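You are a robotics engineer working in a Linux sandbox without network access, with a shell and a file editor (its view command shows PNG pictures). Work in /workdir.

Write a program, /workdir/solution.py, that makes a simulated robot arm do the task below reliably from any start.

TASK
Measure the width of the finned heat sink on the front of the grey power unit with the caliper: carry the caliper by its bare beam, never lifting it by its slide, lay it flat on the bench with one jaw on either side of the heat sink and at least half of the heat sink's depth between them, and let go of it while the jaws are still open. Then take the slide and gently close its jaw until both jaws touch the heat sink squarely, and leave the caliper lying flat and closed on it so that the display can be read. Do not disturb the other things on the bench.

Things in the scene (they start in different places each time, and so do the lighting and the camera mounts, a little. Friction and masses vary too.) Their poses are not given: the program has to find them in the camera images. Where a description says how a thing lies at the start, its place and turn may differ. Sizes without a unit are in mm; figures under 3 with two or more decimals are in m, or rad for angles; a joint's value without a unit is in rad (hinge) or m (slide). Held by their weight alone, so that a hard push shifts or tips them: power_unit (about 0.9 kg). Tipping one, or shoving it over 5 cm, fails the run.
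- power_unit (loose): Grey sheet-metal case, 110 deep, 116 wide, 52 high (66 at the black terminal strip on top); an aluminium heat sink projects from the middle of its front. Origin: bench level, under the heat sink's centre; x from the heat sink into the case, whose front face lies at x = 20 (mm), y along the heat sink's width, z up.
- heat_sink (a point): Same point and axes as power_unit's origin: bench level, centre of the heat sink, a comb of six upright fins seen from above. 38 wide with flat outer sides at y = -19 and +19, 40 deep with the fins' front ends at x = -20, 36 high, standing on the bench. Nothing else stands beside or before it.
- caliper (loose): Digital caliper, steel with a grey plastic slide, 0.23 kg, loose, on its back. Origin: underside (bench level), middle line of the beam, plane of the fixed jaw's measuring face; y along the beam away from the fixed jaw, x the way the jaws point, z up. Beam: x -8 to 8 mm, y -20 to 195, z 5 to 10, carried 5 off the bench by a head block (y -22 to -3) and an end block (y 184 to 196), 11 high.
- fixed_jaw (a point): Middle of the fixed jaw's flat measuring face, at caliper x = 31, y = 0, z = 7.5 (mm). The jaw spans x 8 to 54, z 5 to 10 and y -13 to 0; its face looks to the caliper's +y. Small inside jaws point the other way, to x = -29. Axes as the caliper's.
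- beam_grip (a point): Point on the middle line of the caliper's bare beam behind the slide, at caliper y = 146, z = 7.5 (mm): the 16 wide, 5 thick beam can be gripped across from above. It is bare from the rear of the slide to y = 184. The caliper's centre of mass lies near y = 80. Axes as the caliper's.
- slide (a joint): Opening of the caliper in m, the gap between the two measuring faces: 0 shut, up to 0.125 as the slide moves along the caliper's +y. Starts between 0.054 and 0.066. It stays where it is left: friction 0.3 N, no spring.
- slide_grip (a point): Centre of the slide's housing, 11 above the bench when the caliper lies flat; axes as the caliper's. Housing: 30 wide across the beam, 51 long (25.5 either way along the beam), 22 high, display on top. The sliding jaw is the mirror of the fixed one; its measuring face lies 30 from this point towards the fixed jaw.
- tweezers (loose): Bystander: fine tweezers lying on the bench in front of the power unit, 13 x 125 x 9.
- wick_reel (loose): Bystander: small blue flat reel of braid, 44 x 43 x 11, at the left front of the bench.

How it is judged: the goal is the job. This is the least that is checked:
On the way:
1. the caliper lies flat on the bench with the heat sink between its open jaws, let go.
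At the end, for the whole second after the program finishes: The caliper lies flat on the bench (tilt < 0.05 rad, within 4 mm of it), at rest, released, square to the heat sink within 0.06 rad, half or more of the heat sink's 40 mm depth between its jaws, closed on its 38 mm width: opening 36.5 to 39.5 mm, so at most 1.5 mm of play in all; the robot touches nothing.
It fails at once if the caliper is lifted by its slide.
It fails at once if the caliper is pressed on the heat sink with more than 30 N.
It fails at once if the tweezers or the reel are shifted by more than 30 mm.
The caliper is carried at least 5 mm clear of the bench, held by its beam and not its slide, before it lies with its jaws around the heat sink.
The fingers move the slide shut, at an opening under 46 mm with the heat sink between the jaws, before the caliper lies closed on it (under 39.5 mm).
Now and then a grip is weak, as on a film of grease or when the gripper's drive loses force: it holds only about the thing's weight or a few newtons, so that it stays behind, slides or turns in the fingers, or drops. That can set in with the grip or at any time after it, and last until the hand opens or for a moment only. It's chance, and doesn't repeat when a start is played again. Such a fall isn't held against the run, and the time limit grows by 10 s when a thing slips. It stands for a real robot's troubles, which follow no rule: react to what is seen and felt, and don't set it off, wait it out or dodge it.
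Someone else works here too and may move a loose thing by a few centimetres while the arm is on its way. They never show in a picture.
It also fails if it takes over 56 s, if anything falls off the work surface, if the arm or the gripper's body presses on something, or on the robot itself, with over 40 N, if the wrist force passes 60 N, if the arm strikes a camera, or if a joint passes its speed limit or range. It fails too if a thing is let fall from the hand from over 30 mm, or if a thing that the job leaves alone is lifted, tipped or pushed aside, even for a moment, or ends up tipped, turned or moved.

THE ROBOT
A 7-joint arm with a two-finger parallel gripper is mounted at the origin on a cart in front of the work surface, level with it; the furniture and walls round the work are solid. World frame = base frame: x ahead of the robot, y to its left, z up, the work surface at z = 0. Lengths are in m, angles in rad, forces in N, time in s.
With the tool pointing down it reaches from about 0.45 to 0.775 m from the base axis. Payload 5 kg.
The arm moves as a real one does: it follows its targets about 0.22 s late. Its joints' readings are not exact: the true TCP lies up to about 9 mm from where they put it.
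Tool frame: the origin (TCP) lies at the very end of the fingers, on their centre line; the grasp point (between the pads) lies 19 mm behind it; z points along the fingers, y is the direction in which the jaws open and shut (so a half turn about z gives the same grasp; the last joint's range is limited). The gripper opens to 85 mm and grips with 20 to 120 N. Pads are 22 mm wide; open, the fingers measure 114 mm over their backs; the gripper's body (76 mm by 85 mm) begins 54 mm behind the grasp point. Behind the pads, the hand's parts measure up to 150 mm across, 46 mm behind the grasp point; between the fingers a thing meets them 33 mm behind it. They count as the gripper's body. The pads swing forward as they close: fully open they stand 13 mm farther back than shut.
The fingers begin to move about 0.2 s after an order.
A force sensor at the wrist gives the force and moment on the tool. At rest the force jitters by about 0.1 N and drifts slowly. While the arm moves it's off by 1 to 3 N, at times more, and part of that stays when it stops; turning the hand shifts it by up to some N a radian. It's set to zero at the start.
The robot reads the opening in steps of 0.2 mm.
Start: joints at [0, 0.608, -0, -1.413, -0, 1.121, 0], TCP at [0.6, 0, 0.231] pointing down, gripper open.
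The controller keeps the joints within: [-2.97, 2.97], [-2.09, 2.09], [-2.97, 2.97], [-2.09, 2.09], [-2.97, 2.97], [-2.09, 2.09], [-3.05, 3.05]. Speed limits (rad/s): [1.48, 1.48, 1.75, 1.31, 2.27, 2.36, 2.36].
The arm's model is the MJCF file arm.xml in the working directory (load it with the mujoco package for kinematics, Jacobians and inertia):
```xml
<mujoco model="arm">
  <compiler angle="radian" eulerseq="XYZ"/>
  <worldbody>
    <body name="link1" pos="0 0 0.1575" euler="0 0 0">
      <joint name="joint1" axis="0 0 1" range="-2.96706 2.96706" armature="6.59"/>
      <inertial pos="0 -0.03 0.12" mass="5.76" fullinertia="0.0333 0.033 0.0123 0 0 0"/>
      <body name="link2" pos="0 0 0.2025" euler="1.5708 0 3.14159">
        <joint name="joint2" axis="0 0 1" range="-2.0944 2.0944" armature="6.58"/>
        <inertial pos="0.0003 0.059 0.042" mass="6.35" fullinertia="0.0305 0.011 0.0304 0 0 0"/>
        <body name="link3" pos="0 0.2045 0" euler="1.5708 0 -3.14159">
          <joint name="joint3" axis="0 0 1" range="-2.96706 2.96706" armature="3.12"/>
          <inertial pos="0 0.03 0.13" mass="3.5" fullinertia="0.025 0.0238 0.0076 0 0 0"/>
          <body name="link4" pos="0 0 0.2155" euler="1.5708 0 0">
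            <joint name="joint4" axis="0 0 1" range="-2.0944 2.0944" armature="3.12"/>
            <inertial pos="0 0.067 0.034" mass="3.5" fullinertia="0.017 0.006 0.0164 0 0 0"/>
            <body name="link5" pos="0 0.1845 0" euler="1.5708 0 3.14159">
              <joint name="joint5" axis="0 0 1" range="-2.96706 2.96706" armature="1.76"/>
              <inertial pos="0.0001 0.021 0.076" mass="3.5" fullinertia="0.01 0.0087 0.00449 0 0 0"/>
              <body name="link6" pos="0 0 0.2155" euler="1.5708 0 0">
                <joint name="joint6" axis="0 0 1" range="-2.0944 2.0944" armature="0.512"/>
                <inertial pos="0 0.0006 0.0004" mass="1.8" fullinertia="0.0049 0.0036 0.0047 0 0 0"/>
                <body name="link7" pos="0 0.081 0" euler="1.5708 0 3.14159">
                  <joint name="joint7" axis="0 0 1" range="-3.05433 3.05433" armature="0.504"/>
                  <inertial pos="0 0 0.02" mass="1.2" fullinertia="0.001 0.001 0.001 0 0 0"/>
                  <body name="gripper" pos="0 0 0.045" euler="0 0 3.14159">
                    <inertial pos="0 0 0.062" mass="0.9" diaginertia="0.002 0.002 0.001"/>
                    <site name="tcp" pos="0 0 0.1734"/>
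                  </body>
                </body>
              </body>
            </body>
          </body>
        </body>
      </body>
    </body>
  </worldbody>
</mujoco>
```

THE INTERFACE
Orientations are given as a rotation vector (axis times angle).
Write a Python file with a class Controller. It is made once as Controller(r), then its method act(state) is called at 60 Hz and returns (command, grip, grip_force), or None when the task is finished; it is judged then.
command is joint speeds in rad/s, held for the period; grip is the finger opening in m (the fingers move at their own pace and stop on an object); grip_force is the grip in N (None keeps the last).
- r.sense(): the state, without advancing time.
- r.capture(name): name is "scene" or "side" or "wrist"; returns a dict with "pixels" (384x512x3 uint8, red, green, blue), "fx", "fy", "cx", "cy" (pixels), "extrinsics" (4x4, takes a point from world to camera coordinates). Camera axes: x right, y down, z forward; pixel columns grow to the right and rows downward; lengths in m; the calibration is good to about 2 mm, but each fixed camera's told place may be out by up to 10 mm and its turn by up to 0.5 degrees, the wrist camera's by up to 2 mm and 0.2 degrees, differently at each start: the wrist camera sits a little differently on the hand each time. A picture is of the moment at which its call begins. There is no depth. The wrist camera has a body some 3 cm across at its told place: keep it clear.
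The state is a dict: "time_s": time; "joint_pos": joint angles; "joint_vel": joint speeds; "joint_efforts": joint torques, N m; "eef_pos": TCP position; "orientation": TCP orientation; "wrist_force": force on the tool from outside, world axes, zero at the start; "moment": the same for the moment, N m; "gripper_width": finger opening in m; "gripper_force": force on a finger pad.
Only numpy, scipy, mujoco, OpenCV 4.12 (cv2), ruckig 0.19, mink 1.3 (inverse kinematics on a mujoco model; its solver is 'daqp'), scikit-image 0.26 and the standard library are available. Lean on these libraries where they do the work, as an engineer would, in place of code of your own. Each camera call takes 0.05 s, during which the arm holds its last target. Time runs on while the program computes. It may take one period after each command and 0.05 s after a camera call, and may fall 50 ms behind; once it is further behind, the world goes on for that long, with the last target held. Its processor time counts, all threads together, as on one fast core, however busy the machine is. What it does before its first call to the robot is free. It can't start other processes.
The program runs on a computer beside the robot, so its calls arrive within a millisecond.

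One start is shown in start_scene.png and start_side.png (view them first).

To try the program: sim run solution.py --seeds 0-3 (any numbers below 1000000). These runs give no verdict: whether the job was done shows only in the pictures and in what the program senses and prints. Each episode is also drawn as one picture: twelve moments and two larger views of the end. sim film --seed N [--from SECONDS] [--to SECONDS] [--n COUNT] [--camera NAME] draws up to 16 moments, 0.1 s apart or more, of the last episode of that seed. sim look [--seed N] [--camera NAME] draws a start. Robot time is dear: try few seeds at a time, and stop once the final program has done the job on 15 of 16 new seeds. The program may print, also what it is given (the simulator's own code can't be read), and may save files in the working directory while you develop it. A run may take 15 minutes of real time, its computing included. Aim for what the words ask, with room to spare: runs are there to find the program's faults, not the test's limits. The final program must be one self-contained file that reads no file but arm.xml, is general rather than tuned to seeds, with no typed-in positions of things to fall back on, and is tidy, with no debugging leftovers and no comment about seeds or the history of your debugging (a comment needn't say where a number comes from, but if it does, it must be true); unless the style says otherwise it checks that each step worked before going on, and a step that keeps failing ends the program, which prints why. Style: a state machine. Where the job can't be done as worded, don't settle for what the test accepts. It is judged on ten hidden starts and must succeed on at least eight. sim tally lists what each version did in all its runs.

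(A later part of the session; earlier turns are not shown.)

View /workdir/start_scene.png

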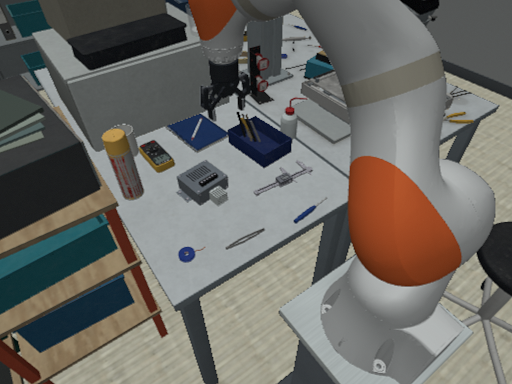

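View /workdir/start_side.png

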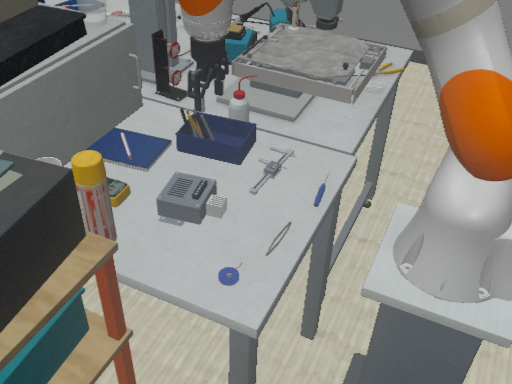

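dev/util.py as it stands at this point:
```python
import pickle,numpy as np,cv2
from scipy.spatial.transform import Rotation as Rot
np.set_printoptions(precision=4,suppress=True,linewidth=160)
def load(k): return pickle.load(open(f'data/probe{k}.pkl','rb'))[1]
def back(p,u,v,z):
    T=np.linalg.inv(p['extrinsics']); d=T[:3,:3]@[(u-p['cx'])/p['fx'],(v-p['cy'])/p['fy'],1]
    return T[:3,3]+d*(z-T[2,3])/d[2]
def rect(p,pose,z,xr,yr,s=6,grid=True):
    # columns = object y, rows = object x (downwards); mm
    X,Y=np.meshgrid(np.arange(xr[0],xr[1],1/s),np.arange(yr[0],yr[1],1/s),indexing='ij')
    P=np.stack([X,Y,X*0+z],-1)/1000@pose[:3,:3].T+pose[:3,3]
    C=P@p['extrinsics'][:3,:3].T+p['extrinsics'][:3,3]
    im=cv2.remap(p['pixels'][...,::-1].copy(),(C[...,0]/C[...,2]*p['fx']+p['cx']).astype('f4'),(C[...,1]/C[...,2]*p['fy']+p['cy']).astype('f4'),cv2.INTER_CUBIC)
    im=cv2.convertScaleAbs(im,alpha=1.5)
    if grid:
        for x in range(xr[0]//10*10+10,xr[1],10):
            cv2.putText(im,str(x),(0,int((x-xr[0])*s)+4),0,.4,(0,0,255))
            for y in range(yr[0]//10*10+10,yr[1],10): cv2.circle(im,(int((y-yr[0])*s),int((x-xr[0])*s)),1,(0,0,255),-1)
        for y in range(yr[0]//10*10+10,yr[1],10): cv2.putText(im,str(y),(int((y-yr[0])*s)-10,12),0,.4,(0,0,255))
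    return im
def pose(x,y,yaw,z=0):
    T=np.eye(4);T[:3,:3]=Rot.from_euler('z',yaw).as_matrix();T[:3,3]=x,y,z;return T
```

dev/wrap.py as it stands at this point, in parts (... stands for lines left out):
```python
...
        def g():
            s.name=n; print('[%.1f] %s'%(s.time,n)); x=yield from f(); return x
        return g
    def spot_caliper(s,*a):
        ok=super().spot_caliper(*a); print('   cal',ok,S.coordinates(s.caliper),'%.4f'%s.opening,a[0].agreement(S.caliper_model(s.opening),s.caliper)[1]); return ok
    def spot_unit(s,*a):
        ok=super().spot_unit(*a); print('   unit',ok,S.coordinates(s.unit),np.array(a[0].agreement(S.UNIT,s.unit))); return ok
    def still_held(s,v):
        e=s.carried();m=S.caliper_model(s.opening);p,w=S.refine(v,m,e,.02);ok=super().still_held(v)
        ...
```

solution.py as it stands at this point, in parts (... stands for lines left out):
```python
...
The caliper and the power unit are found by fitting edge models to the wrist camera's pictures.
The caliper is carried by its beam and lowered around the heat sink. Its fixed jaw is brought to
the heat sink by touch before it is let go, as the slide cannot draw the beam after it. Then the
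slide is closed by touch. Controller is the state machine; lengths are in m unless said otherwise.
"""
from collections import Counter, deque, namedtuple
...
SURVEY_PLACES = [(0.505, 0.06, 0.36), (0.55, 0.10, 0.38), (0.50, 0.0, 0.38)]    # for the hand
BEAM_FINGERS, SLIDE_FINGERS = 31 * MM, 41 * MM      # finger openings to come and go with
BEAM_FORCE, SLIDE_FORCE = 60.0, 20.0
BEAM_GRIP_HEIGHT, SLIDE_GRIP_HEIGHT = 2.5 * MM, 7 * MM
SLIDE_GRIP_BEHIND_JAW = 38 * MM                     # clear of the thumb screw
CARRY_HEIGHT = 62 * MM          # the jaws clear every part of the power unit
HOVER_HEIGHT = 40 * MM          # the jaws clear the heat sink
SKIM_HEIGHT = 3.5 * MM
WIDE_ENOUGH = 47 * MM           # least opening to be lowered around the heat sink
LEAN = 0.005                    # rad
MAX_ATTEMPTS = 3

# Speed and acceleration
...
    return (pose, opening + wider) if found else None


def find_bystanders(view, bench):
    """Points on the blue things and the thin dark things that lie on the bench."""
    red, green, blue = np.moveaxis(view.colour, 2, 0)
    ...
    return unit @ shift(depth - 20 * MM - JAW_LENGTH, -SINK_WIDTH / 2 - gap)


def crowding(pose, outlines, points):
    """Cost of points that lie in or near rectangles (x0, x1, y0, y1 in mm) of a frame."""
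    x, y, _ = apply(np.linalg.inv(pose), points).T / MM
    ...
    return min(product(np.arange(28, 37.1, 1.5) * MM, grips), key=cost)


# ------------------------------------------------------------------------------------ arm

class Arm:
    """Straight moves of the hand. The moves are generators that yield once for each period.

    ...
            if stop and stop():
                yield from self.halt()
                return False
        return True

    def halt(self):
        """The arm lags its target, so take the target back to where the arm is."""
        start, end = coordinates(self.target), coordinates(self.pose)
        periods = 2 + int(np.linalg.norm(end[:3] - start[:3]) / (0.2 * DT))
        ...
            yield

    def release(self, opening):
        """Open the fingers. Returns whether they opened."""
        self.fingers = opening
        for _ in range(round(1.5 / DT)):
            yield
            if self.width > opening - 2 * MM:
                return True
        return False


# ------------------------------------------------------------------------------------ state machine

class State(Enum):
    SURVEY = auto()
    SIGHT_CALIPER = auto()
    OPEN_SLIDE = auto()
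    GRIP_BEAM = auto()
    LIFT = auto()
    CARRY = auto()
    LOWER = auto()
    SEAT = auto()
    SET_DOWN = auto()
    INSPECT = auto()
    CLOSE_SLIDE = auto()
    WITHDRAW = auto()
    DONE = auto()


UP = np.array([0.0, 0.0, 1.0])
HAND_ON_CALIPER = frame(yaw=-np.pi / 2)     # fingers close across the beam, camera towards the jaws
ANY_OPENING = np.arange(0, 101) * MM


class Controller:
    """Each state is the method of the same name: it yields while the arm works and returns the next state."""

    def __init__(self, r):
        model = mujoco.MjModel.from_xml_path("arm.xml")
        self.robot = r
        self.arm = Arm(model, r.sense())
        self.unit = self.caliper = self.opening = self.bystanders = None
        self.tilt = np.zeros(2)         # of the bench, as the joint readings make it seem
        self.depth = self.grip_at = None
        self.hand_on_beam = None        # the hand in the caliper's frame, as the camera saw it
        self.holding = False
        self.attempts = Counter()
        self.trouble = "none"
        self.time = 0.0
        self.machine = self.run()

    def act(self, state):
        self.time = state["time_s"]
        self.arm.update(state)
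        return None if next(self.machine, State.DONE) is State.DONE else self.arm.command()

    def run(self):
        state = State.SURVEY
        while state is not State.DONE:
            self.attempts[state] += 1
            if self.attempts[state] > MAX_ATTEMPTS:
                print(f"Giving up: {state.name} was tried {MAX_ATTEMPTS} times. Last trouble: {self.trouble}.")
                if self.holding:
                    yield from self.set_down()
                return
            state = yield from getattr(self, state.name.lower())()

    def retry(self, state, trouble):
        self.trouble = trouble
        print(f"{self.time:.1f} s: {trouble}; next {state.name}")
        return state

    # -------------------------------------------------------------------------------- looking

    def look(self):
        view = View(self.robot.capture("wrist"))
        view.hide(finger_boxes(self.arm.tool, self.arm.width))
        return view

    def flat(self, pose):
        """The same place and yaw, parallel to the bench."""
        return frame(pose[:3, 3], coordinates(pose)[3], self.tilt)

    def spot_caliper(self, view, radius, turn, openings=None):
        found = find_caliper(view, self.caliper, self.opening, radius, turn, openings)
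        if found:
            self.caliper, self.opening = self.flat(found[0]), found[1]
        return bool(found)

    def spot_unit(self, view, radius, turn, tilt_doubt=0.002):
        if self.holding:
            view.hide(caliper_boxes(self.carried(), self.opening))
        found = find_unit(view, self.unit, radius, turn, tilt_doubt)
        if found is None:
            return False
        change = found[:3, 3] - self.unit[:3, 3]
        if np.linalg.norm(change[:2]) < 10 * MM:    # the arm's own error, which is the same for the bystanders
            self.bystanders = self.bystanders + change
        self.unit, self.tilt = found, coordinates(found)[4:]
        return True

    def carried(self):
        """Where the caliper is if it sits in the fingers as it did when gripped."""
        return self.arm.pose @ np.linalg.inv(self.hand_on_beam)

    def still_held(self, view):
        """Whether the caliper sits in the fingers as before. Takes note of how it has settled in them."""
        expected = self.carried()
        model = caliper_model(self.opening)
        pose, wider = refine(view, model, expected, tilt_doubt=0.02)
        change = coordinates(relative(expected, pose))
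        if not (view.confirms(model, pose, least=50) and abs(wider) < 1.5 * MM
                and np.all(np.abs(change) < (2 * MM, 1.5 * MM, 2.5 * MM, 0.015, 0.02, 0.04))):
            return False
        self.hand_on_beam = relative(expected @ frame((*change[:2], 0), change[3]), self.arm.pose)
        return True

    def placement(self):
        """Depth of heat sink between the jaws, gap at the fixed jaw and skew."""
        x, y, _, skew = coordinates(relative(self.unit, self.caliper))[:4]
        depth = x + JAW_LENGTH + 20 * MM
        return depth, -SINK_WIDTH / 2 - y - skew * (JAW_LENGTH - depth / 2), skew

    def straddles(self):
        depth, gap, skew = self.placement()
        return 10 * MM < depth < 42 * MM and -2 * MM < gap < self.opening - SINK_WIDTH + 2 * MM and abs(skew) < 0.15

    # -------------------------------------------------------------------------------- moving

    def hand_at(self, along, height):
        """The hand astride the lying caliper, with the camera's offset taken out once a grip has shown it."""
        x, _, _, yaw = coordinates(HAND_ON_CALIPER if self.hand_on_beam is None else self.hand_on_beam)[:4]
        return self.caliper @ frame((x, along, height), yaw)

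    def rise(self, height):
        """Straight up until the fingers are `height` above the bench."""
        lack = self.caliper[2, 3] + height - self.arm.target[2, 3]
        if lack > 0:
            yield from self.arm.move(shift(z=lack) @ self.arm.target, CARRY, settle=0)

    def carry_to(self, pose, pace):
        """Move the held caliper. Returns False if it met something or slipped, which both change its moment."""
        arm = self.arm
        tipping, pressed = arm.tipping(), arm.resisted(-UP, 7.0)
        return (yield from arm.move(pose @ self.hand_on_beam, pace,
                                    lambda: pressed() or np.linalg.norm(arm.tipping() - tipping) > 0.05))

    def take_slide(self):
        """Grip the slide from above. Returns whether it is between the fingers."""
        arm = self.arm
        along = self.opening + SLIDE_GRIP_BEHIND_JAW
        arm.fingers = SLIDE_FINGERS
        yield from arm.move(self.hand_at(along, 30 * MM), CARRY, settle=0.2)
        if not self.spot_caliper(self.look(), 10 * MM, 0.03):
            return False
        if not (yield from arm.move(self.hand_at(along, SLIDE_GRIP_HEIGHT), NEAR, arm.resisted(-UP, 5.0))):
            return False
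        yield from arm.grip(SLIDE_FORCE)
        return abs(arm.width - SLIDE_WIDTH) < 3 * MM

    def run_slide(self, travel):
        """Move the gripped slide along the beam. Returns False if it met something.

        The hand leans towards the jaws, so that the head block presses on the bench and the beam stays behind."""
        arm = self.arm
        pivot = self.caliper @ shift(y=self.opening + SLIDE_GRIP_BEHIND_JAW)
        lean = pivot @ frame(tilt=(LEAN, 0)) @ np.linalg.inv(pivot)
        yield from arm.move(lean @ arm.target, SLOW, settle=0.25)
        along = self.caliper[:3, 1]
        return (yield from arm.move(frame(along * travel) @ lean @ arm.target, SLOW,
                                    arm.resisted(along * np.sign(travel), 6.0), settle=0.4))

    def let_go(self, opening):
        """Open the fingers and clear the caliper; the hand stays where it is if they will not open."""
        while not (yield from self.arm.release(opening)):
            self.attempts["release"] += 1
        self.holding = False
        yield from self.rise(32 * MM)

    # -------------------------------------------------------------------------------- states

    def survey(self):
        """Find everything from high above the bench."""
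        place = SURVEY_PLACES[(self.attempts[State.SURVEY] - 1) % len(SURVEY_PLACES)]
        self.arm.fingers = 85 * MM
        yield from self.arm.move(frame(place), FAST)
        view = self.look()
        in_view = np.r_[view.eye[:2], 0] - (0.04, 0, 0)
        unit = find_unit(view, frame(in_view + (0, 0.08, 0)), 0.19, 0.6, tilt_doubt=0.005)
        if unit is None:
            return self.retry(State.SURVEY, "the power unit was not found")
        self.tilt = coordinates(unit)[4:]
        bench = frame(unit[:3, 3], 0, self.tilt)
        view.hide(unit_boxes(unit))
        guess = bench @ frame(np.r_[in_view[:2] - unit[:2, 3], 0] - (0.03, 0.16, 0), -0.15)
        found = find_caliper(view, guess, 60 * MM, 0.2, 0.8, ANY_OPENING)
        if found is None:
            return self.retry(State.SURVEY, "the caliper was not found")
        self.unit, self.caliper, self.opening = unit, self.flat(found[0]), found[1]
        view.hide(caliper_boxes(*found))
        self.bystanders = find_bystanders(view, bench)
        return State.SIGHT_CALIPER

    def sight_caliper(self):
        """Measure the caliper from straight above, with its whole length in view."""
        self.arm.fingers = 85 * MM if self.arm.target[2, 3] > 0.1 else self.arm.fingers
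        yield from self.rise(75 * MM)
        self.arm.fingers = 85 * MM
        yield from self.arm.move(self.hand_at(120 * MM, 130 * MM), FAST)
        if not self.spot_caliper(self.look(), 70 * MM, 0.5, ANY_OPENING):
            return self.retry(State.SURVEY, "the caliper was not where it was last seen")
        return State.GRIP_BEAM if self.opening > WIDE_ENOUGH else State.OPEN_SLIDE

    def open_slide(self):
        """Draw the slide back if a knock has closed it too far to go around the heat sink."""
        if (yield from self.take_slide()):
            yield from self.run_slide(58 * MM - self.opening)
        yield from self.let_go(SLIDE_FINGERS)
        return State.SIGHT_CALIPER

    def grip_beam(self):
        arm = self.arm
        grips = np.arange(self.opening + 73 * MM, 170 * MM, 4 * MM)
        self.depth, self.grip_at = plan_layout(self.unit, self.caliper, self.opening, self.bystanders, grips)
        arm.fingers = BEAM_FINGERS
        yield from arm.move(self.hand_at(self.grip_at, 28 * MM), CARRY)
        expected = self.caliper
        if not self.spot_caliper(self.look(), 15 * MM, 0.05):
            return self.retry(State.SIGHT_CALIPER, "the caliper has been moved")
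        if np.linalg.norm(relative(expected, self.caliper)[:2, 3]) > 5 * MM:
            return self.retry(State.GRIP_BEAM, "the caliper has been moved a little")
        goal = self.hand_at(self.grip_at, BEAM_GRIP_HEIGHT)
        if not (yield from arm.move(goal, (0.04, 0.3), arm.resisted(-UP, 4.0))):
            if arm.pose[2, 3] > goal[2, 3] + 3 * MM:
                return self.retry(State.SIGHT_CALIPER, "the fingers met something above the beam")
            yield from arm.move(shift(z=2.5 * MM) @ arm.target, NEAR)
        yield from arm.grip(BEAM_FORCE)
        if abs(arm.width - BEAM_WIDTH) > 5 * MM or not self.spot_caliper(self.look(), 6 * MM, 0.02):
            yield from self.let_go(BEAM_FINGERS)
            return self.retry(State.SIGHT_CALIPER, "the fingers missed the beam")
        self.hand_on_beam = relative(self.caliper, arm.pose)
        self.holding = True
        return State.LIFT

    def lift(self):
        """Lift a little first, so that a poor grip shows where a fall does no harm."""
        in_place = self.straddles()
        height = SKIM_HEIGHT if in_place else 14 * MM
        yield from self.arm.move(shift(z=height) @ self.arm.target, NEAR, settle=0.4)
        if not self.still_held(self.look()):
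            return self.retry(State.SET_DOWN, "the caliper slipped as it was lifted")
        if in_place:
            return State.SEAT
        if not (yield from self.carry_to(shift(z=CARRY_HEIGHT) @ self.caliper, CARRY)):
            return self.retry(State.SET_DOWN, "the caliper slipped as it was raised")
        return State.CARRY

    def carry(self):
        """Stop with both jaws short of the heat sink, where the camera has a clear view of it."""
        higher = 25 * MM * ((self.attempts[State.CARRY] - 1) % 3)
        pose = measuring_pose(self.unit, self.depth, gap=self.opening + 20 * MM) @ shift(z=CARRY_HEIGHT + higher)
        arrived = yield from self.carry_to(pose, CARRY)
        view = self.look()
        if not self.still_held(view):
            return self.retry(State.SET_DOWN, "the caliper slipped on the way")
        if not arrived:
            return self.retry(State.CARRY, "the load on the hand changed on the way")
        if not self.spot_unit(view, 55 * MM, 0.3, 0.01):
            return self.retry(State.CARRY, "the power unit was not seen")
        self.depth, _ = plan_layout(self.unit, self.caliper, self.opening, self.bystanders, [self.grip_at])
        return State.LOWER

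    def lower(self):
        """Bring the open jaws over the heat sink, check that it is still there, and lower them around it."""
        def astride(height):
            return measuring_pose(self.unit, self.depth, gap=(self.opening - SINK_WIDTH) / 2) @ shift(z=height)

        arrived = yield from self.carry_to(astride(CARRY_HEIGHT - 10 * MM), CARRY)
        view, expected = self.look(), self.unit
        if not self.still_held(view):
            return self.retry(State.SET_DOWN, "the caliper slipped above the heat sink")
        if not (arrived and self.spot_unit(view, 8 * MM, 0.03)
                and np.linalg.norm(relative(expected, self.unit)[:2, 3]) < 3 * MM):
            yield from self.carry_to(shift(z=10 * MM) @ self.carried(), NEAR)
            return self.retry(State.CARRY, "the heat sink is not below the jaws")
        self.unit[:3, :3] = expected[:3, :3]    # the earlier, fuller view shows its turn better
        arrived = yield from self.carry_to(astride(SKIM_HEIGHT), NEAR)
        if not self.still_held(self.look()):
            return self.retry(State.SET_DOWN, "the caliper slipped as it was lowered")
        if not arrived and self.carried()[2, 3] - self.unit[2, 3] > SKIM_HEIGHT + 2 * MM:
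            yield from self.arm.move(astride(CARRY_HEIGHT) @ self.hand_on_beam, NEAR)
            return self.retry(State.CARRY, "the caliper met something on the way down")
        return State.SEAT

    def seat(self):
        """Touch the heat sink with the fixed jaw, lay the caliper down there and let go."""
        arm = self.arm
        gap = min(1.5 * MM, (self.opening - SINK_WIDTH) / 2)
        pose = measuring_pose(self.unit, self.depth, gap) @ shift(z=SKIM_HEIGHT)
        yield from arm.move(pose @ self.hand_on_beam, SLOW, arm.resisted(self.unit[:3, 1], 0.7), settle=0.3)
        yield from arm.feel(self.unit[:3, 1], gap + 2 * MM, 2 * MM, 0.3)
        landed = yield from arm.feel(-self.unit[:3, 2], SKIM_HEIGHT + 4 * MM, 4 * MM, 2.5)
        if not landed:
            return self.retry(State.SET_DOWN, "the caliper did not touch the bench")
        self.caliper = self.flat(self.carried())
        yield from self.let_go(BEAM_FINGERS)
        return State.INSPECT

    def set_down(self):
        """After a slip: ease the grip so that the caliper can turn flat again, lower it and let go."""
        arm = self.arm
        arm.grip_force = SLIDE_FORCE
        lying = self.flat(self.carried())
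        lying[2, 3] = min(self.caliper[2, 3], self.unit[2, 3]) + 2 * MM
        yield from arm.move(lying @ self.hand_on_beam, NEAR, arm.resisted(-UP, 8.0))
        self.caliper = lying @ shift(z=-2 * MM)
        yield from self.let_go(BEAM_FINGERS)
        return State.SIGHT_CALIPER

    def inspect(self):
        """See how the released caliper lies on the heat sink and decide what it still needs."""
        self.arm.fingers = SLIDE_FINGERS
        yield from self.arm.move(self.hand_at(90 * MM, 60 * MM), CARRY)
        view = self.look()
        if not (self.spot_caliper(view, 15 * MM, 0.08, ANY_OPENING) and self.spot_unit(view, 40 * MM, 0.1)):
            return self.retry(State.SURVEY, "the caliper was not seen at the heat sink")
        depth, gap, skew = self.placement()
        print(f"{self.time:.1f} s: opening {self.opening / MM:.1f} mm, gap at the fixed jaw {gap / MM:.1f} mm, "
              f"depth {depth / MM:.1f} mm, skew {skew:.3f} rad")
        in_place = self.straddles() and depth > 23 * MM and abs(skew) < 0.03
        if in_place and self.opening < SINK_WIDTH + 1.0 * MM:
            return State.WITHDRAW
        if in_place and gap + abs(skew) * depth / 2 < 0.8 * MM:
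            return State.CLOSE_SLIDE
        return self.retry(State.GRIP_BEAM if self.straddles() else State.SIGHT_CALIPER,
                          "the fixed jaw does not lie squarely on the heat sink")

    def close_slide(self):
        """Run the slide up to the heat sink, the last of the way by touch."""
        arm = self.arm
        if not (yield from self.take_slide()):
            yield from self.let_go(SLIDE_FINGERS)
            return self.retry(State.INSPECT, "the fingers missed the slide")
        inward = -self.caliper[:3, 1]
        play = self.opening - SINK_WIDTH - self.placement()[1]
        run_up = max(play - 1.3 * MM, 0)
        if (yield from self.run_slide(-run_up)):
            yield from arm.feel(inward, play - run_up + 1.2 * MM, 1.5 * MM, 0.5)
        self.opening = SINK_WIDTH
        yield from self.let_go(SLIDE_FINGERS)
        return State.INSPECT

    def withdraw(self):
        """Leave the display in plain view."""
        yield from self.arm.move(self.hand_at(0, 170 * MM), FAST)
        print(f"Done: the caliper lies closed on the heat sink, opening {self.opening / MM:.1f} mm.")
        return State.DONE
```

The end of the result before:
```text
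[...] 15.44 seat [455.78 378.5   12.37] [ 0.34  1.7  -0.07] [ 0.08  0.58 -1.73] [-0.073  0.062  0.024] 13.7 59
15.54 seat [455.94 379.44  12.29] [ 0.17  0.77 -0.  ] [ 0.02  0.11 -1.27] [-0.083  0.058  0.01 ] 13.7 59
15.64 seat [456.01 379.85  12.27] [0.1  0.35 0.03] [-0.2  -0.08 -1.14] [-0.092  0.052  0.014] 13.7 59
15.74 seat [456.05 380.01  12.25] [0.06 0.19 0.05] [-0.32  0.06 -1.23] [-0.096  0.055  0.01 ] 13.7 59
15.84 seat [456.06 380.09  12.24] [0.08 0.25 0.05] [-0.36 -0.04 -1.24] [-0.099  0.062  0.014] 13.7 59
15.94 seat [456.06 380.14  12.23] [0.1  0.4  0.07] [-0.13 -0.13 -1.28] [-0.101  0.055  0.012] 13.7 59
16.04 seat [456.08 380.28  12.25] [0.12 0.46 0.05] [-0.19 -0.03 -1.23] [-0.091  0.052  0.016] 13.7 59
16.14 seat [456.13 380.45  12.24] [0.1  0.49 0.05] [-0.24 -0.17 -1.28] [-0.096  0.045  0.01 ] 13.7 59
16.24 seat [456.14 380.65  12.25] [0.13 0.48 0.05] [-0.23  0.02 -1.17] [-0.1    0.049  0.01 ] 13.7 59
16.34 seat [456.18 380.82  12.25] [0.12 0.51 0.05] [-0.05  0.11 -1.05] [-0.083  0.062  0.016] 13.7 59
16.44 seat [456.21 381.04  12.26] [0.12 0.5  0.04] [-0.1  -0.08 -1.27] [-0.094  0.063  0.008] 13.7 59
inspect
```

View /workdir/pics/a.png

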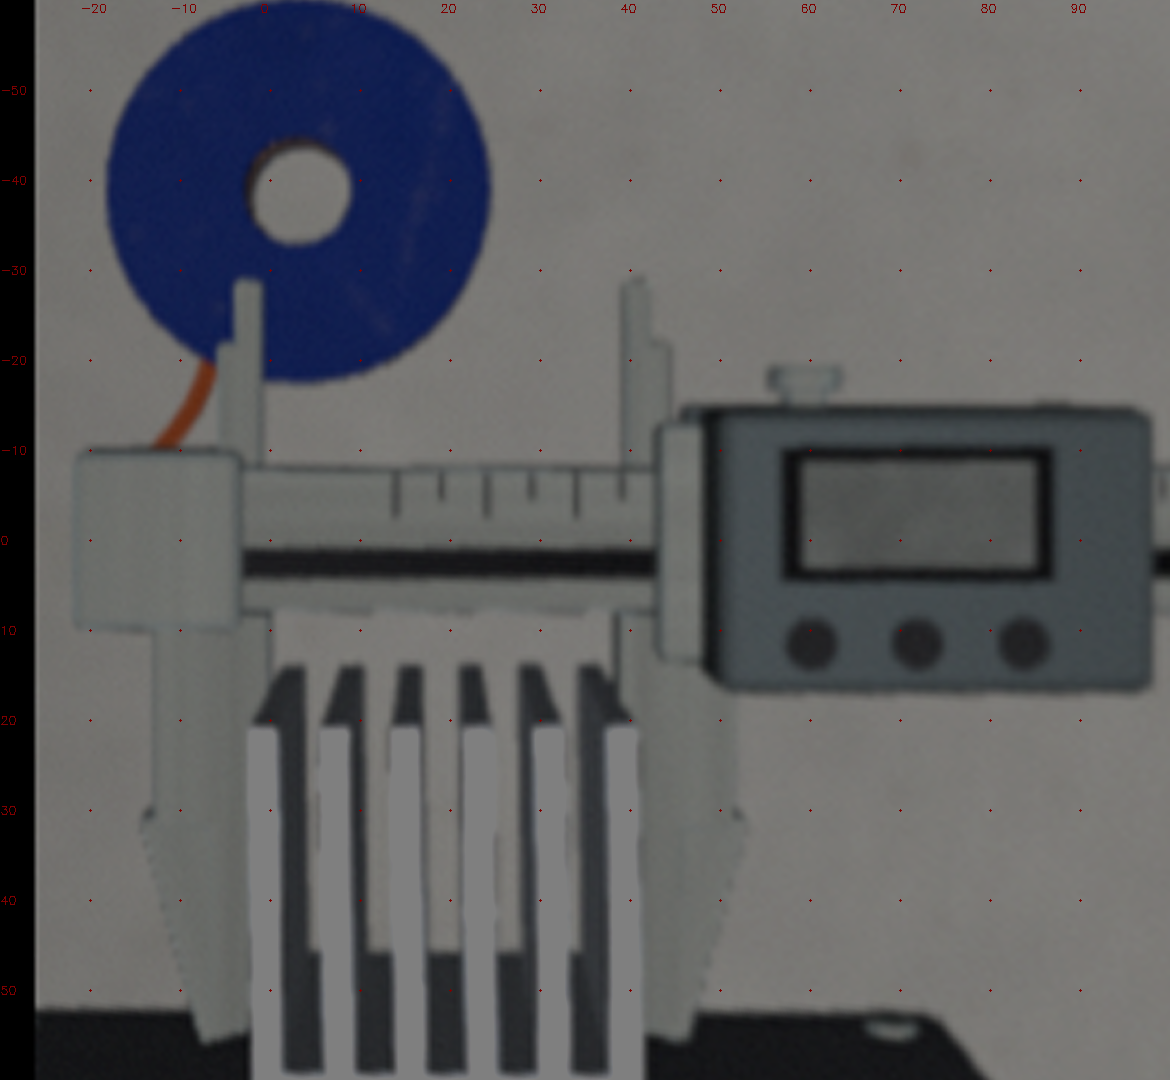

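```bash
cd /workdir; python - <<'E'
s=open('solution.py').read()
def rep(a,b):
    global s
    assert s.count(a)==1,a
    s=s.replace(a,b)
rep('''slide is closed by touch. Controller is''','''slide is closed by touch. If a bystander lies where the caliper has to go, the bystander is left
alone and the power unit is first slid back a little.

Controller is''')
rep("BEAM_GRIP_HEIGHT, SLIDE_GRIP_HEIGHT = 2.5 * MM, 7 * MM\n","BEAM_GRIP_HEIGHT = 2.5 * MM\nSLIDE_GRIP_HEIGHT = 13 * MM                         # above the bystanders\n")
rep("HOVER_HEIGHT = 40 * MM          # the jaws clear the heat sink\n","HOVER_HEIGHT = 52 * MM\n")
rep("MAX_ATTEMPTS = 3","MOST_ROOM = 30 * MM             # farthest the power unit is ever slid\nMAX_ATTEMPTS = 6")
rep("def find_bystanders(",'''def find_hanging_caliper(view, expected, opening, grip_at):
    """Pose of the caliper in the fingers, where it may have swung down about the grip, or None."""
    model = caliper_model(opening)
    pivot = expected @ shift(y=grip_at, z=7.5 * MM)
    pose, wider = refine(view, model, expected, tilt_doubt=0.02)
    if not view.confirms(model, pose, least=50):
        swung = [pivot @ frame(tilt=(pitch, 0)) @ relative(pivot, expected) for pitch in np.arange(0, 0.3, 0.04)]
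        fits = [refine(view, model, search(view, model, guess, 12 * MM, 0), tilt_doubt=0.03) for guess in swung]
        pose, wider = max(fits, key=lambda fit: view.agreement(model, fit[0])[0])
    return pose if view.confirms(model, pose, least=50) and abs(wider) < 1.5 * MM else None


def find_bystanders(''')
a=s.index("def crowding(");b=s.index("# ------------------------------------------------------------------------------------ arm")
s=s[:a]+'''def clearance(pose, outlines, points):
    """Least distance in mm from the points to rectangles (x0, x1, y0, y1 in mm) of a frame; negative inside."""
    x, y, _ = apply(np.linalg.inv(pose), points).T / MM
    return min(np.maximum.reduce([x0 - x, x - x1, y0 - y, y - y1]).min(initial=np.inf) for x0, x1, y0, y1 in outlines)


def finger_outline(grip_at, sweep=0):
    half = BEAM_FINGERS / 2 / MM + 8
    return [(-half, half, grip_at / MM - 11 - sweep, grip_at / MM + 11)]


def unit_points(unit):
    sink = product(range(-20, 21, 4), np.linspace(-19, 19, 9), [0])
    case = product(range(20, 131, 10), np.linspace(-58, 58, 24), [0])
    return apply(unit, MM * np.array([*sink, *case]))


Layout = namedtuple("Layout", "depth grip_at clearance")


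def plan_layout(unit, caliper, opening, bystanders, grips):
    """Depth at the heat sink and grip along the beam that keep caliper and fingers clear of other things."""
    o = opening / MM
    swept = [(-9, 9, -30, 196), (-29, 0, -16, 0), (-29, 0, 30, o + 6), (-15, 15, 34, o + 56)]
    nearby = bystanders[np.linalg.norm(bystanders - unit[:3, 3], axis=1) < 0.22]
    obstacles = np.vstack([bystanders, unit_points(unit)])
    at_pick = [clearance(caliper, finger_outline(grip), obstacles) for grip in grips]
    choices = []
    for depth in np.arange(28, 37.1, 1.5) * MM:
        pose = measuring_pose(unit, depth)
        body = clearance(pose, swept, nearby)
        for grip, pick in zip(grips, at_pick):
            fingers = clearance(pose, finger_outline(grip, sweep=9), nearby)
            cost = (sum(max(0, 7 - c) ** 2 for c in (body, fingers, pick))
                    + 0.2 * abs(depth / MM - 32.5) + 0.05 * abs(grip / MM - o - 77))
            choices.append((cost, Layout(depth, grip, min(body, fingers))))
    return min(choices)[1]


def clear_spot(pose, opening, grip_at, obstacles):
    """The nearest place to `pose` where the caliper can be put down."""
    o = opening / MM
    outline = [(-10, 10, -22, 196), (-29, 54, -13, 0), (-29, 54, o, o + 13), (-15, 15, o, o + 56)]
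    steps = sorted(product(range(-48, 13, 6), range(-48, 49, 6)), key=lambda step: np.hypot(*step))
    obstacles = obstacles[np.linalg.norm(obstacles - apply(pose, (0, 87 * MM, 0)), axis=1) < 0.18]
    return max((pose @ shift(x * MM, y * MM) for x, y in steps),
               key=lambda spot: min(3, clearance(spot, outline + finger_outline(grip_at), obstacles)))


'''+s[b:]
rep('''        """Open the fingers. Returns whether they opened."""''','''        """Open the fingers and wait for them."""''')
rep('''                return True
        return False

''','''                return
        raise GiveUp("the fingers do not open")

''')
rep('''class Arm:''','''class GiveUp(Exception):
    """The job cannot go on; the message says why."""


class Arm:''')
a=s.index("class State(Enum)")
s=s[:a]+'''class State(Enum):
    SURVEY = auto()
    MAKE_ROOM = auto()
    SIGHT_CALIPER = auto()
    OPEN_SLIDE = auto()
    GRIP_BEAM = auto()
    LIFT = auto()
    CARRY = auto()
    LOWER = auto()
    SEAT = auto()
    SET_DOWN = auto()
    INSPECT = auto()
    CLOSE_SLIDE = auto()
    WITHDRAW = auto()
    DONE = auto()


UP = np.array([0.0, 0.0, 1.0])
ANY_OPENING = np.arange(0, 101) * MM


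class Controller:
    """Each state is the method of the same name: it yields while the arm works and returns the next state."""

    def __init__(self, r):
        model = mujoco.MjModel.from_xml_path("arm.xml")
        self.robot = r
        self.arm = Arm(model, r.sense())
        self.unit = self.caliper = self.opening = self.bystanders = self.layout = None
        self.tilt = np.zeros(2)         # of the bench, as the joint readings make it seem
        self.hand_on_beam = frame(yaw=-np.pi / 2)   # the hand in the caliper's frame, as last seen
        self.holding = False
        self.room_made = 0.0
        self.attempts = Counter()
        self.trouble = "none"
        self.time = 0.0
        self.machine = self.run()

    def act(self, state):
        self.time = state["time_s"]
        self.arm.update(state)
        return None if next(self.machine, State.DONE) is State.DONE else self.arm.command()

    def run(self):
        state = State.SURVEY
        try:
            while state is not State.DONE:
                self.attempts[state] += 1
                if self.attempts[state] > MAX_ATTEMPTS:
                    if self.holding:
                        yield from self.set_down()
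                    raise GiveUp(f"{state.name} was tried {MAX_ATTEMPTS} times; the last trouble: {self.trouble}")
                state = yield from getattr(self, state.name.lower())()
        except GiveUp as reason:
            print(f"Giving up: {reason}.")

    def retry(self, state, trouble):
        self.trouble = trouble
        print(f"{self.time:.1f} s: {trouble}; next {state.name}")
        return state

    # -------------------------------------------------------------------------------- looking

    def look(self):
        view = View(self.robot.capture("wrist"))
        view.hide(finger_boxes(self.arm.tool, self.arm.width))
        return view

    def flat(self, pose):
        """The same place and yaw, parallel to the bench."""
        return frame(pose[:3, 3], coordinates(pose)[3], self.tilt)

    def spot_caliper(self, view, radius, turn, openings=None):
        found = find_caliper(view, self.caliper, self.opening, radius, turn, openings)
        if found:
            self.caliper, self.opening = self.flat(found[0]), found[1]
        return bool(found)

    def spot_unit(self, view, radius, turn, tilt_doubt=0.002):
        if self.holding:
            view.hide(caliper_boxes(self.carried(), self.opening))
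        found = find_unit(view, self.unit, radius, turn, tilt_doubt)
        if found is None:
            return False
        change = found[:3, 3] - self.unit[:3, 3]
        if np.linalg.norm(change[:2]) < 9 * MM:     # the arm's own error, which is the same for the bystanders
            self.bystanders = self.bystanders + change
        self.unit, self.tilt = found, coordinates(found)[4:]
        return True

    def check_hold(self, view):
        """See how the caliper sits in the fingers. Returns None if as before, or else the state to go to."""
        before = coordinates(self.hand_on_beam)
        pose = find_hanging_caliper(view, self.carried(), self.opening, before[1])
        if pose is None:
            return State.SET_DOWN
        x, y, z, yaw, pitch, _ = now = coordinates(relative(pose, self.arm.pose))
        self.hand_on_beam = frame((x, y, z), yaw, (pitch, 0))
        on_bare_beam = self.opening + 68 * MM < y < 173 * MM
        if not (on_bare_beam and 11 * MM * abs(pitch) < z < 6.5 * MM):
            return State.SET_DOWN
        steady = np.all(np.abs(now - before)[:5] < (2 * MM, 1.5 * MM, 2.5 * MM, 0.015, 0.025))
        return None if steady else State.LIFT

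    def carried(self):
        """Where the caliper is if it sits in the fingers as last seen."""
        return self.arm.pose @ np.linalg.inv(self.hand_on_beam)

    def levelled(self):
        """Where the carried caliper would be if it were turned level about the grip."""
        grip_at = self.hand_on_beam[1, 3]
        return self.flat(self.carried() @ shift(y=grip_at)) @ shift(y=-grip_at)

    def height(self, pose):
        return relative(self.unit, pose)[2, 3]

    def placement(self, caliper):
        """Depth of heat sink between the jaws, gap at the fixed jaw and skew."""
        x, y, _, skew = coordinates(relative(self.unit, caliper))[:4]
        depth = x + JAW_LENGTH + 20 * MM
        return depth, -SINK_WIDTH / 2 - y - skew * (JAW_LENGTH - depth / 2), skew

    def straddles(self, caliper):
        depth, gap, skew = self.placement(caliper)
        return (10 * MM < depth < 42 * MM and -2 * MM < gap < self.opening - SINK_WIDTH + 2 * MM
                and abs(skew) < 0.15 and self.height(caliper) < 12 * MM)

    def plan(self, unit, grips=None):
        if grips is None:
            grips = np.arange(min(self.opening + 73 * MM, 168 * MM), 169 * MM, 4 * MM)
        return plan_layout(unit, self.caliper, self.opening, self.bystanders, grips)

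    # -------------------------------------------------------------------------------- moving

    def hand_at(self, along, height):
        """The hand astride the lying caliper, with the camera's offset taken out once a grip has shown it."""
        x, _, _, yaw = coordinates(self.hand_on_beam)[:4]
        return self.caliper @ frame((x, along, height), yaw)

    def rise(self, height):
        """Straight up until the fingers are `height` above the bench."""
        lack = height - self.height(self.arm.target)
        if lack > 0:
            yield from self.arm.move(shift(z=lack) @ self.arm.target, CARRY, settle=0)

    def carry_to(self, pose, pace):
        """Move the held caliper. Returns False if it met something or slipped, which both change its moment."""
        arm = self.arm
        tipping, pressed = arm.tipping(), arm.resisted(-UP, 7.0)
        return (yield from arm.move(pose @ self.hand_on_beam, pace,
                                    lambda: pressed() or np.linalg.norm(arm.tipping() - tipping) > 0.05))

    def take_slide(self):
        """Grip the slide from above. Returns whether it is between the fingers."""
        arm = self.arm
        along = self.opening + SLIDE_GRIP_BEHIND_JAW
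        arm.fingers = SLIDE_FINGERS
        yield from arm.move(self.hand_at(along, 32 * MM), CARRY, settle=0.2)
        if not self.spot_caliper(self.look(), 4 * MM, 0.02):
            return False
        if not (yield from arm.move(self.hand_at(along, SLIDE_GRIP_HEIGHT), (0.04, 0.3), arm.resisted(-UP, 4.0))):
            return False
        yield from arm.grip(SLIDE_FORCE)
        return abs(arm.width - SLIDE_WIDTH) < 3 * MM

    def run_slide(self, travel):
        """Move the gripped slide along the beam. Returns False if it met something.

        The hand leans towards the jaws, so that the head block presses on the bench and the beam stays behind."""
        arm = self.arm
        pivot = self.caliper @ shift(y=self.opening + SLIDE_GRIP_BEHIND_JAW)
        lean = pivot @ frame(tilt=(LEAN, 0)) @ np.linalg.inv(pivot)
        yield from arm.move(lean @ arm.target, SLOW, settle=0.25)
        along = self.caliper[:3, 1]
        return (yield from arm.move(frame(along * travel) @ lean @ arm.target, SLOW,
                                    arm.resisted(along * np.sign(travel), 7.0), settle=0.4))

    def let_go(self, opening):
        yield from self.arm.release(opening)
        self.holding = False
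        yield from self.rise(32 * MM)

    # -------------------------------------------------------------------------------- states

    def survey(self):
        """Find everything from high above the bench."""
        if self.unit is not None:
            yield from self.rise(75 * MM)
        self.arm.fingers = 85 * MM
        for place in SURVEY_PLACES:
            yield from self.arm.move(frame(place), FAST)
            view = self.look()
            middle = np.r_[view.eye[:2], 0] - (0.04, 0, 0)
            unit = find_unit(view, frame(middle + (0, 0.08, 0), 0, self.tilt), 0.19, 0.6, tilt_doubt=0.005)
            if unit is None:
                continue
            bench = frame(unit[:3, 3], 0, coordinates(unit)[4:])
            view.hide(unit_boxes(unit))
            guess = bench @ frame(np.r_[(middle - unit[:3, 3])[:2], 0] - (0.03, 0.16, 0), -0.15)
            found = find_caliper(view, guess if self.caliper is None else self.caliper, 60 * MM, 0.2, 0.8, ANY_OPENING)
            if found:
                break
        else:
            raise GiveUp(f"the {'power unit' if unit is None else 'caliper'} is not to be seen")
        self.unit, self.tilt = unit, coordinates(unit)[4:]
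        self.caliper, self.opening = self.flat(found[0]), found[1]
        view.hide(caliper_boxes(*found))
        self.bystanders = find_bystanders(view, bench)
        if self.plan(unit).clearance < 1:
            return self.retry(State.MAKE_ROOM, "a bystander lies where the caliper has to go")
        return State.SIGHT_CALIPER

    def make_room(self):
        """Slide the power unit back no farther than needed, with a finger on either side of the heat sink."""
        arm = self.arm
        pushes = np.arange(6 * MM, MOST_ROOM - self.room_made + 0.1 * MM, 3 * MM)
        push = max(pushes, key=lambda x: min(5, self.plan(self.unit @ shift(x)).clearance), default=0)
        if self.plan(self.unit @ shift(push)).clearance < 1:
            raise GiveUp("there is no room for the caliper without disturbing a bystander")
        arm.fingers = 74 * MM
        yield from arm.move(self.unit @ shift(x=-5 * MM, z=90 * MM), FAST)
        if not self.spot_unit(self.look(), 10 * MM, 0.05, tilt_doubt=0.01):
            return self.retry(State.SURVEY, "the power unit has been moved")
        touching = self.unit @ shift(x=8 * MM, z=20 * MM)
        if (yield from arm.move(touching @ shift(-6 * MM), NEAR, arm.resisted(-UP, 5.0), settle=0.1)):
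            yield from arm.move(touching @ shift(push), SLOW, arm.resisted(self.unit[:3, 0], 15.0))
            yield from arm.move(arm.target @ shift(-5 * MM), NEAR, settle=0.1)
            self.room_made += push
            print(f"{self.time:.1f} s: slid the power unit back by about {push / MM:.0f} mm")
        return State.SURVEY

    def sight_caliper(self):
        """Measure the caliper from straight above, with its whole length in view."""
        yield from self.rise(75 * MM)
        self.arm.fingers = 85 * MM
        yield from self.arm.move(self.hand_at(120 * MM, 130 * MM), FAST)
        if not self.spot_caliper(self.look(), 70 * MM, 0.5, ANY_OPENING):
            return self.retry(State.SURVEY, "the caliper is not where it was last seen")
        if self.opening < WIDE_ENOUGH and not self.straddles(self.caliper):
            return self.retry(State.OPEN_SLIDE, "the jaws are not open wide enough")
        return State.GRIP_BEAM

    def open_slide(self):
        """Draw the slide back if a knock has closed it too far to go around the heat sink."""
        if (yield from self.take_slide()):
            yield from self.run_slide(58 * MM - self.opening)
        yield from self.let_go(SLIDE_FINGERS)
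        return State.SIGHT_CALIPER

    def grip_beam(self):
        arm = self.arm
        self.layout = self.plan(self.unit)
        arm.fingers = BEAM_FINGERS
        yield from arm.move(self.hand_at(self.layout.grip_at, 30 * MM), CARRY)
        expected = self.caliper
        if not self.spot_caliper(self.look(), 15 * MM, 0.05):
            return self.retry(State.SIGHT_CALIPER, "the caliper has been moved")
        if np.linalg.norm(relative(expected, self.caliper)[:2, 3]) > 5 * MM:
            return self.retry(State.GRIP_BEAM, "the caliper has been moved a little")
        goal = self.hand_at(self.layout.grip_at, BEAM_GRIP_HEIGHT)
        if not (yield from arm.move(goal, (0.04, 0.3), arm.resisted(-UP, 4.0))):
            if arm.pose[2, 3] > goal[2, 3] + 3 * MM:
                return self.retry(State.SIGHT_CALIPER, "the fingers met something above the beam")
            yield from arm.move(shift(z=2.5 * MM) @ arm.target, NEAR)
        yield from arm.grip(BEAM_FORCE)
        if abs(arm.width - BEAM_WIDTH) > 5 * MM or not self.spot_caliper(self.look(), 6 * MM, 0.02):
            yield from self.let_go(BEAM_FINGERS)
            return self.retry(State.SIGHT_CALIPER, "the fingers missed the beam")
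        self.hand_on_beam = relative(self.caliper, arm.pose)
        self.holding = True
        return State.LIFT

    def lift(self):
        """Level the caliper and lift it a little, to see whether the grip holds before going on."""
        level = self.levelled()
        in_place = self.straddles(level)
        raised = level @ shift(z=SKIM_HEIGHT if in_place else 12 * MM)
        yield from self.arm.move(raised @ self.hand_on_beam, NEAR, settle=0.4)
        if self.check_hold(self.look()):
            return self.retry(State.SET_DOWN, "the caliper slipped as it was lifted")
        return State.SEAT if in_place else State.CARRY

    def carry(self):
        """Stop with both jaws short of the heat sink, where the camera has a clear view of it."""
        height = CARRY_HEIGHT + 20 * MM * (self.trouble == UNIT_NOT_SEEN)
        level = self.levelled()
        lack = height - self.height(level)
        short = measuring_pose(self.unit, self.layout.depth, gap=self.opening + 20 * MM) @ shift(z=height)
        arrived = lack < 5 * MM or (yield from self.carry_to(level @ shift(z=lack), CARRY))
        arrived = arrived and (yield from self.carry_to(short, CARRY))
        view = self.look()
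        if slipped := self.check_hold(view):
            return self.retry(slipped, "the caliper slipped on the way")
        if not arrived:
            return self.retry(State.CARRY, "the load on the hand changed on the way")
        if not self.spot_unit(view, 55 * MM, 0.3, tilt_doubt=0.01):
            return self.retry(State.SET_DOWN if self.trouble == UNIT_NOT_SEEN else State.CARRY, UNIT_NOT_SEEN)
        self.layout = self.plan(self.unit, [self.hand_on_beam[1, 3]])
        if self.layout.clearance < -2:
            return self.retry(State.SET_DOWN, "a bystander now lies where the caliper has to go")
        return State.LOWER

    def lower(self):
        """Bring the open jaws over the heat sink, check that it is still there, and lower them around it."""
        def astride(height):
            return measuring_pose(self.unit, self.layout.depth, (self.opening - SINK_WIDTH) / 2) @ shift(z=height)

        arrived = yield from self.carry_to(astride(HOVER_HEIGHT), CARRY)
        view, expected = self.look(), self.unit
        if slipped := self.check_hold(view):
            return self.retry(slipped, "the caliper slipped above the heat sink")
        if not (arrived and self.spot_unit(view, 8 * MM, 0.03)
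                and np.linalg.norm(relative(expected, self.unit)[:2, 3]) < 3 * MM):
            return self.retry(State.CARRY, "the heat sink is not below the jaws")
        self.unit[:3, :3] = expected[:3, :3]    # the earlier, fuller view shows its turn better
        arrived = yield from self.carry_to(astride(SKIM_HEIGHT), NEAR)
        if slipped := self.check_hold(self.look()):
            return self.retry(slipped, "the caliper slipped as it was lowered")
        if not arrived and self.height(self.carried()) > SKIM_HEIGHT + 2 * MM:
            yield from self.arm.move(shift(z=10 * MM) @ self.arm.target, NEAR)
            return self.retry(State.CARRY, "the caliper met something on the way down")
        return State.SEAT

    def seat(self):
        """Touch the heat sink with the fixed jaw, lay the caliper down there and let go."""
        arm = self.arm
        sideways, down = self.unit[:3, 1], -self.unit[:3, 2]
        gap = min(1.5 * MM, (self.opening - SINK_WIDTH) / 2)
        near = measuring_pose(self.unit, self.layout.depth, gap) @ shift(z=SKIM_HEIGHT)
        if not (yield from arm.move(near @ self.hand_on_beam, SLOW, arm.resisted(sideways, 0.7))):
            if slipped := self.check_hold(self.look()):
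                return self.retry(slipped, "the caliper slipped beside the heat sink")
        else:
            yield from arm.feel(sideways, gap + 1.5 * MM, 2 * MM, 0.3)
        if not (yield from arm.feel(down, self.height(self.carried()) + 4 * MM, 4 * MM, 2.5)):
            return self.retry(State.SET_DOWN, "the caliper did not touch the bench")
        self.caliper = self.flat(self.carried())
        yield from self.let_go(BEAM_FINGERS)
        return State.INSPECT

    def set_down(self):
        """Put the caliper, which may hang askew, on the nearest clear place and let go, so as to start afresh."""
        arm = self.arm
        picked_up, grip_at = self.caliper, self.hand_on_beam[1, 3]
        level = self.levelled()
        height = self.height(level)
        self.caliper = level @ shift(z=-height)
        if arm.width > BEAM_WIDTH / 2:
            obstacles = np.vstack([self.bystanders, unit_points(self.unit)])
            self.caliper = clear_spot(self.caliper, self.opening, grip_at, obstacles)
            above = self.hand_at(grip_at, BEAM_GRIP_HEIGHT + height)
            yield from arm.move(above, NEAR, arm.resisted(-UP, 10.0), settle=0.1)
            low = self.hand_at(grip_at, BEAM_GRIP_HEIGHT + min(height, 8 * MM))
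            yield from arm.move(low, NEAR, arm.resisted(-UP, 14.0))
            if self.height(arm.pose) > 25 * MM:
                return self.retry(State.SET_DOWN, "something is in the way of putting the caliper down")
            yield from arm.feel(-UP, max(self.height(arm.pose) - BEAM_GRIP_HEIGHT - 1 * MM, 0), 8 * MM, 4.0)
        yield from self.let_go(BEAM_FINGERS)
        near_pick = np.linalg.norm(relative(picked_up, self.caliper)[:2, 3]) < 10 * MM
        return State.SIGHT_CALIPER if near_pick else State.SURVEY

    def inspect(self):
        """See how the released caliper lies on the heat sink and decide what it still needs."""
        self.arm.fingers = SLIDE_FINGERS
        yield from self.arm.move(self.hand_at(90 * MM, 60 * MM), CARRY)
        view = self.look()
        if not (self.spot_caliper(view, 30 * MM, 0.08, ANY_OPENING) and self.spot_unit(view, 40 * MM, 0.1)):
            return self.retry(State.SURVEY, "the caliper was not seen at the heat sink")
        depth, gap, skew = self.placement(self.caliper)
        lying = coordinates(relative(self.unit, refine(view, caliper_model(self.opening), self.caliper, 0.05)[0]))
        print(f"{self.time:.1f} s: opening {self.opening / MM:.1f} mm, gap at the fixed jaw {gap / MM:.1f} mm, "
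              f"depth {depth / MM:.1f} mm, skew {skew:.3f} rad, tilt {np.hypot(*lying[4:]):.3f} rad")
        if lying[2] > 2 * MM or np.hypot(*lying[4:]) > 0.035:
            return self.retry(State.SURVEY, "the caliper does not lie flat")
        if not self.straddles(self.caliper):
            return self.retry(State.SIGHT_CALIPER, "the heat sink is not between the jaws")
        if depth > 23 * MM and abs(skew) < 0.03:
            if self.opening < SINK_WIDTH + 1.1 * MM:
                return State.WITHDRAW
            if gap + abs(skew) * depth / 2 < 0.7 * MM:
                return State.CLOSE_SLIDE
        return self.retry(State.GRIP_BEAM, "the fixed jaw does not lie squarely on the heat sink")

    def close_slide(self):
        """Run the slide up to the heat sink, the last of the way by touch."""
        if not (yield from self.take_slide()):
            yield from self.let_go(SLIDE_FINGERS)
            return self.retry(State.INSPECT, "the fingers missed the slide")
        play = self.opening - SINK_WIDTH - max(self.placement(self.caliper)[1], 0)
        run_up = max(play - 1.3 * MM, 0)
        if (yield from self.run_slide(-run_up)):
            yield from self.arm.feel(-self.caliper[:3, 1], play - run_up + 0.5 * MM, 1.5 * MM, 0.5)
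        self.opening = SINK_WIDTH
        self.trouble = "the slide did not close on the heat sink"
        yield from self.let_go(SLIDE_FINGERS)
        return State.INSPECT

    def withdraw(self):
        """Leave the display in plain view."""
        yield from self.arm.move(self.hand_at(0, 170 * MM), FAST)
        print(f"Done: the caliper lies closed on the heat sink, opening {self.opening / MM:.1f} mm.")
        return State.DONE
'''
rep("ANY_OPENING = np.arange(0, 101) * MM\n",'ANY_OPENING = np.arange(0, 101) * MM\nUNIT_NOT_SEEN = "the power unit was not seen"\n')
open('solution.py','w').write(s)
w=open('dev/wrap.py').read()
a=w.index("    def still_held");b=w.index("    def act")
w=w[:a]+'''    def check_hold(s,v):
        ok=super().check_hold(v); print('   held',ok,S.coordinates(s.hand_on_beam)); return ok
'''+w[b:]
w=w.replace("def spot_caliper(s,*a)","def spot_caliper(s,*a,**k)").replace("spot_caliper(*a)","spot_caliper(*a,**k)").replace("def spot_unit(s,*a)","def spot_unit(s,*a,**k)").replace("spot_unit(*a)","spot_unit(*a,**k)")
open('dev/wrap.py','w').write(w)
E
cat > dev/d.py <<'E'
import sys,time;sys.path.insert(0,'.')
from util import pickle,rect
from solution import *
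np.set_printoptions(precision=4,suppress=True,linewidth=160)
log,pics=pickle.load(open('data/run_0.458_0.105.pkl','rb'))
for p in pics[4:7]:
    st=p['st'];tool=np.eye(4);tool[:3,:3]=Rotation.from_rotvec(st['orientation']).as_matrix();tool[:3,3]=st['eef_pos']
    v=View(p);v.hide(finger_boxes(tool,st['gripper_width']));hand=tool@FINGERS_DOWN;t=time.time()
    P=find_hanging_caliper(v,hand@np.linalg.inv(p['hob']),p['opening'],p['hob'][1,3])
    print(p['state'],coordinates(p['hob']),None if P is None else (coordinates(relative(P,hand)),v.agreement(caliper_model(p['opening']),P)),time.time()-t)
E
python dev/d.py
```

```text
lift [ 0.0001  0.1325  0.003  -1.5709 -0.     -0.    ] (array([-0.    ,  0.1324,  0.0034, -1.5687, -0.0031,  0.0065]), (np.int64(89), np.int64(91))) 0.008356332778930664
carry [-0.0001  0.1324  0.003  -1.5687 -0.     -0.    ] (array([-0.0001,  0.1324,  0.0033, -1.5694, -0.0048,  0.0074]), (np.int64(90), np.int64(91))) 0.0074520111083984375
lower [-0.0001  0.1324  0.003  -1.5694 -0.     -0.    ] (array([ 0.    ,  0.1308,  0.007 , -1.5672, -0.1983,  0.0107]), (np.int64(98), np.int64(98))) 0.13181161880493164
```

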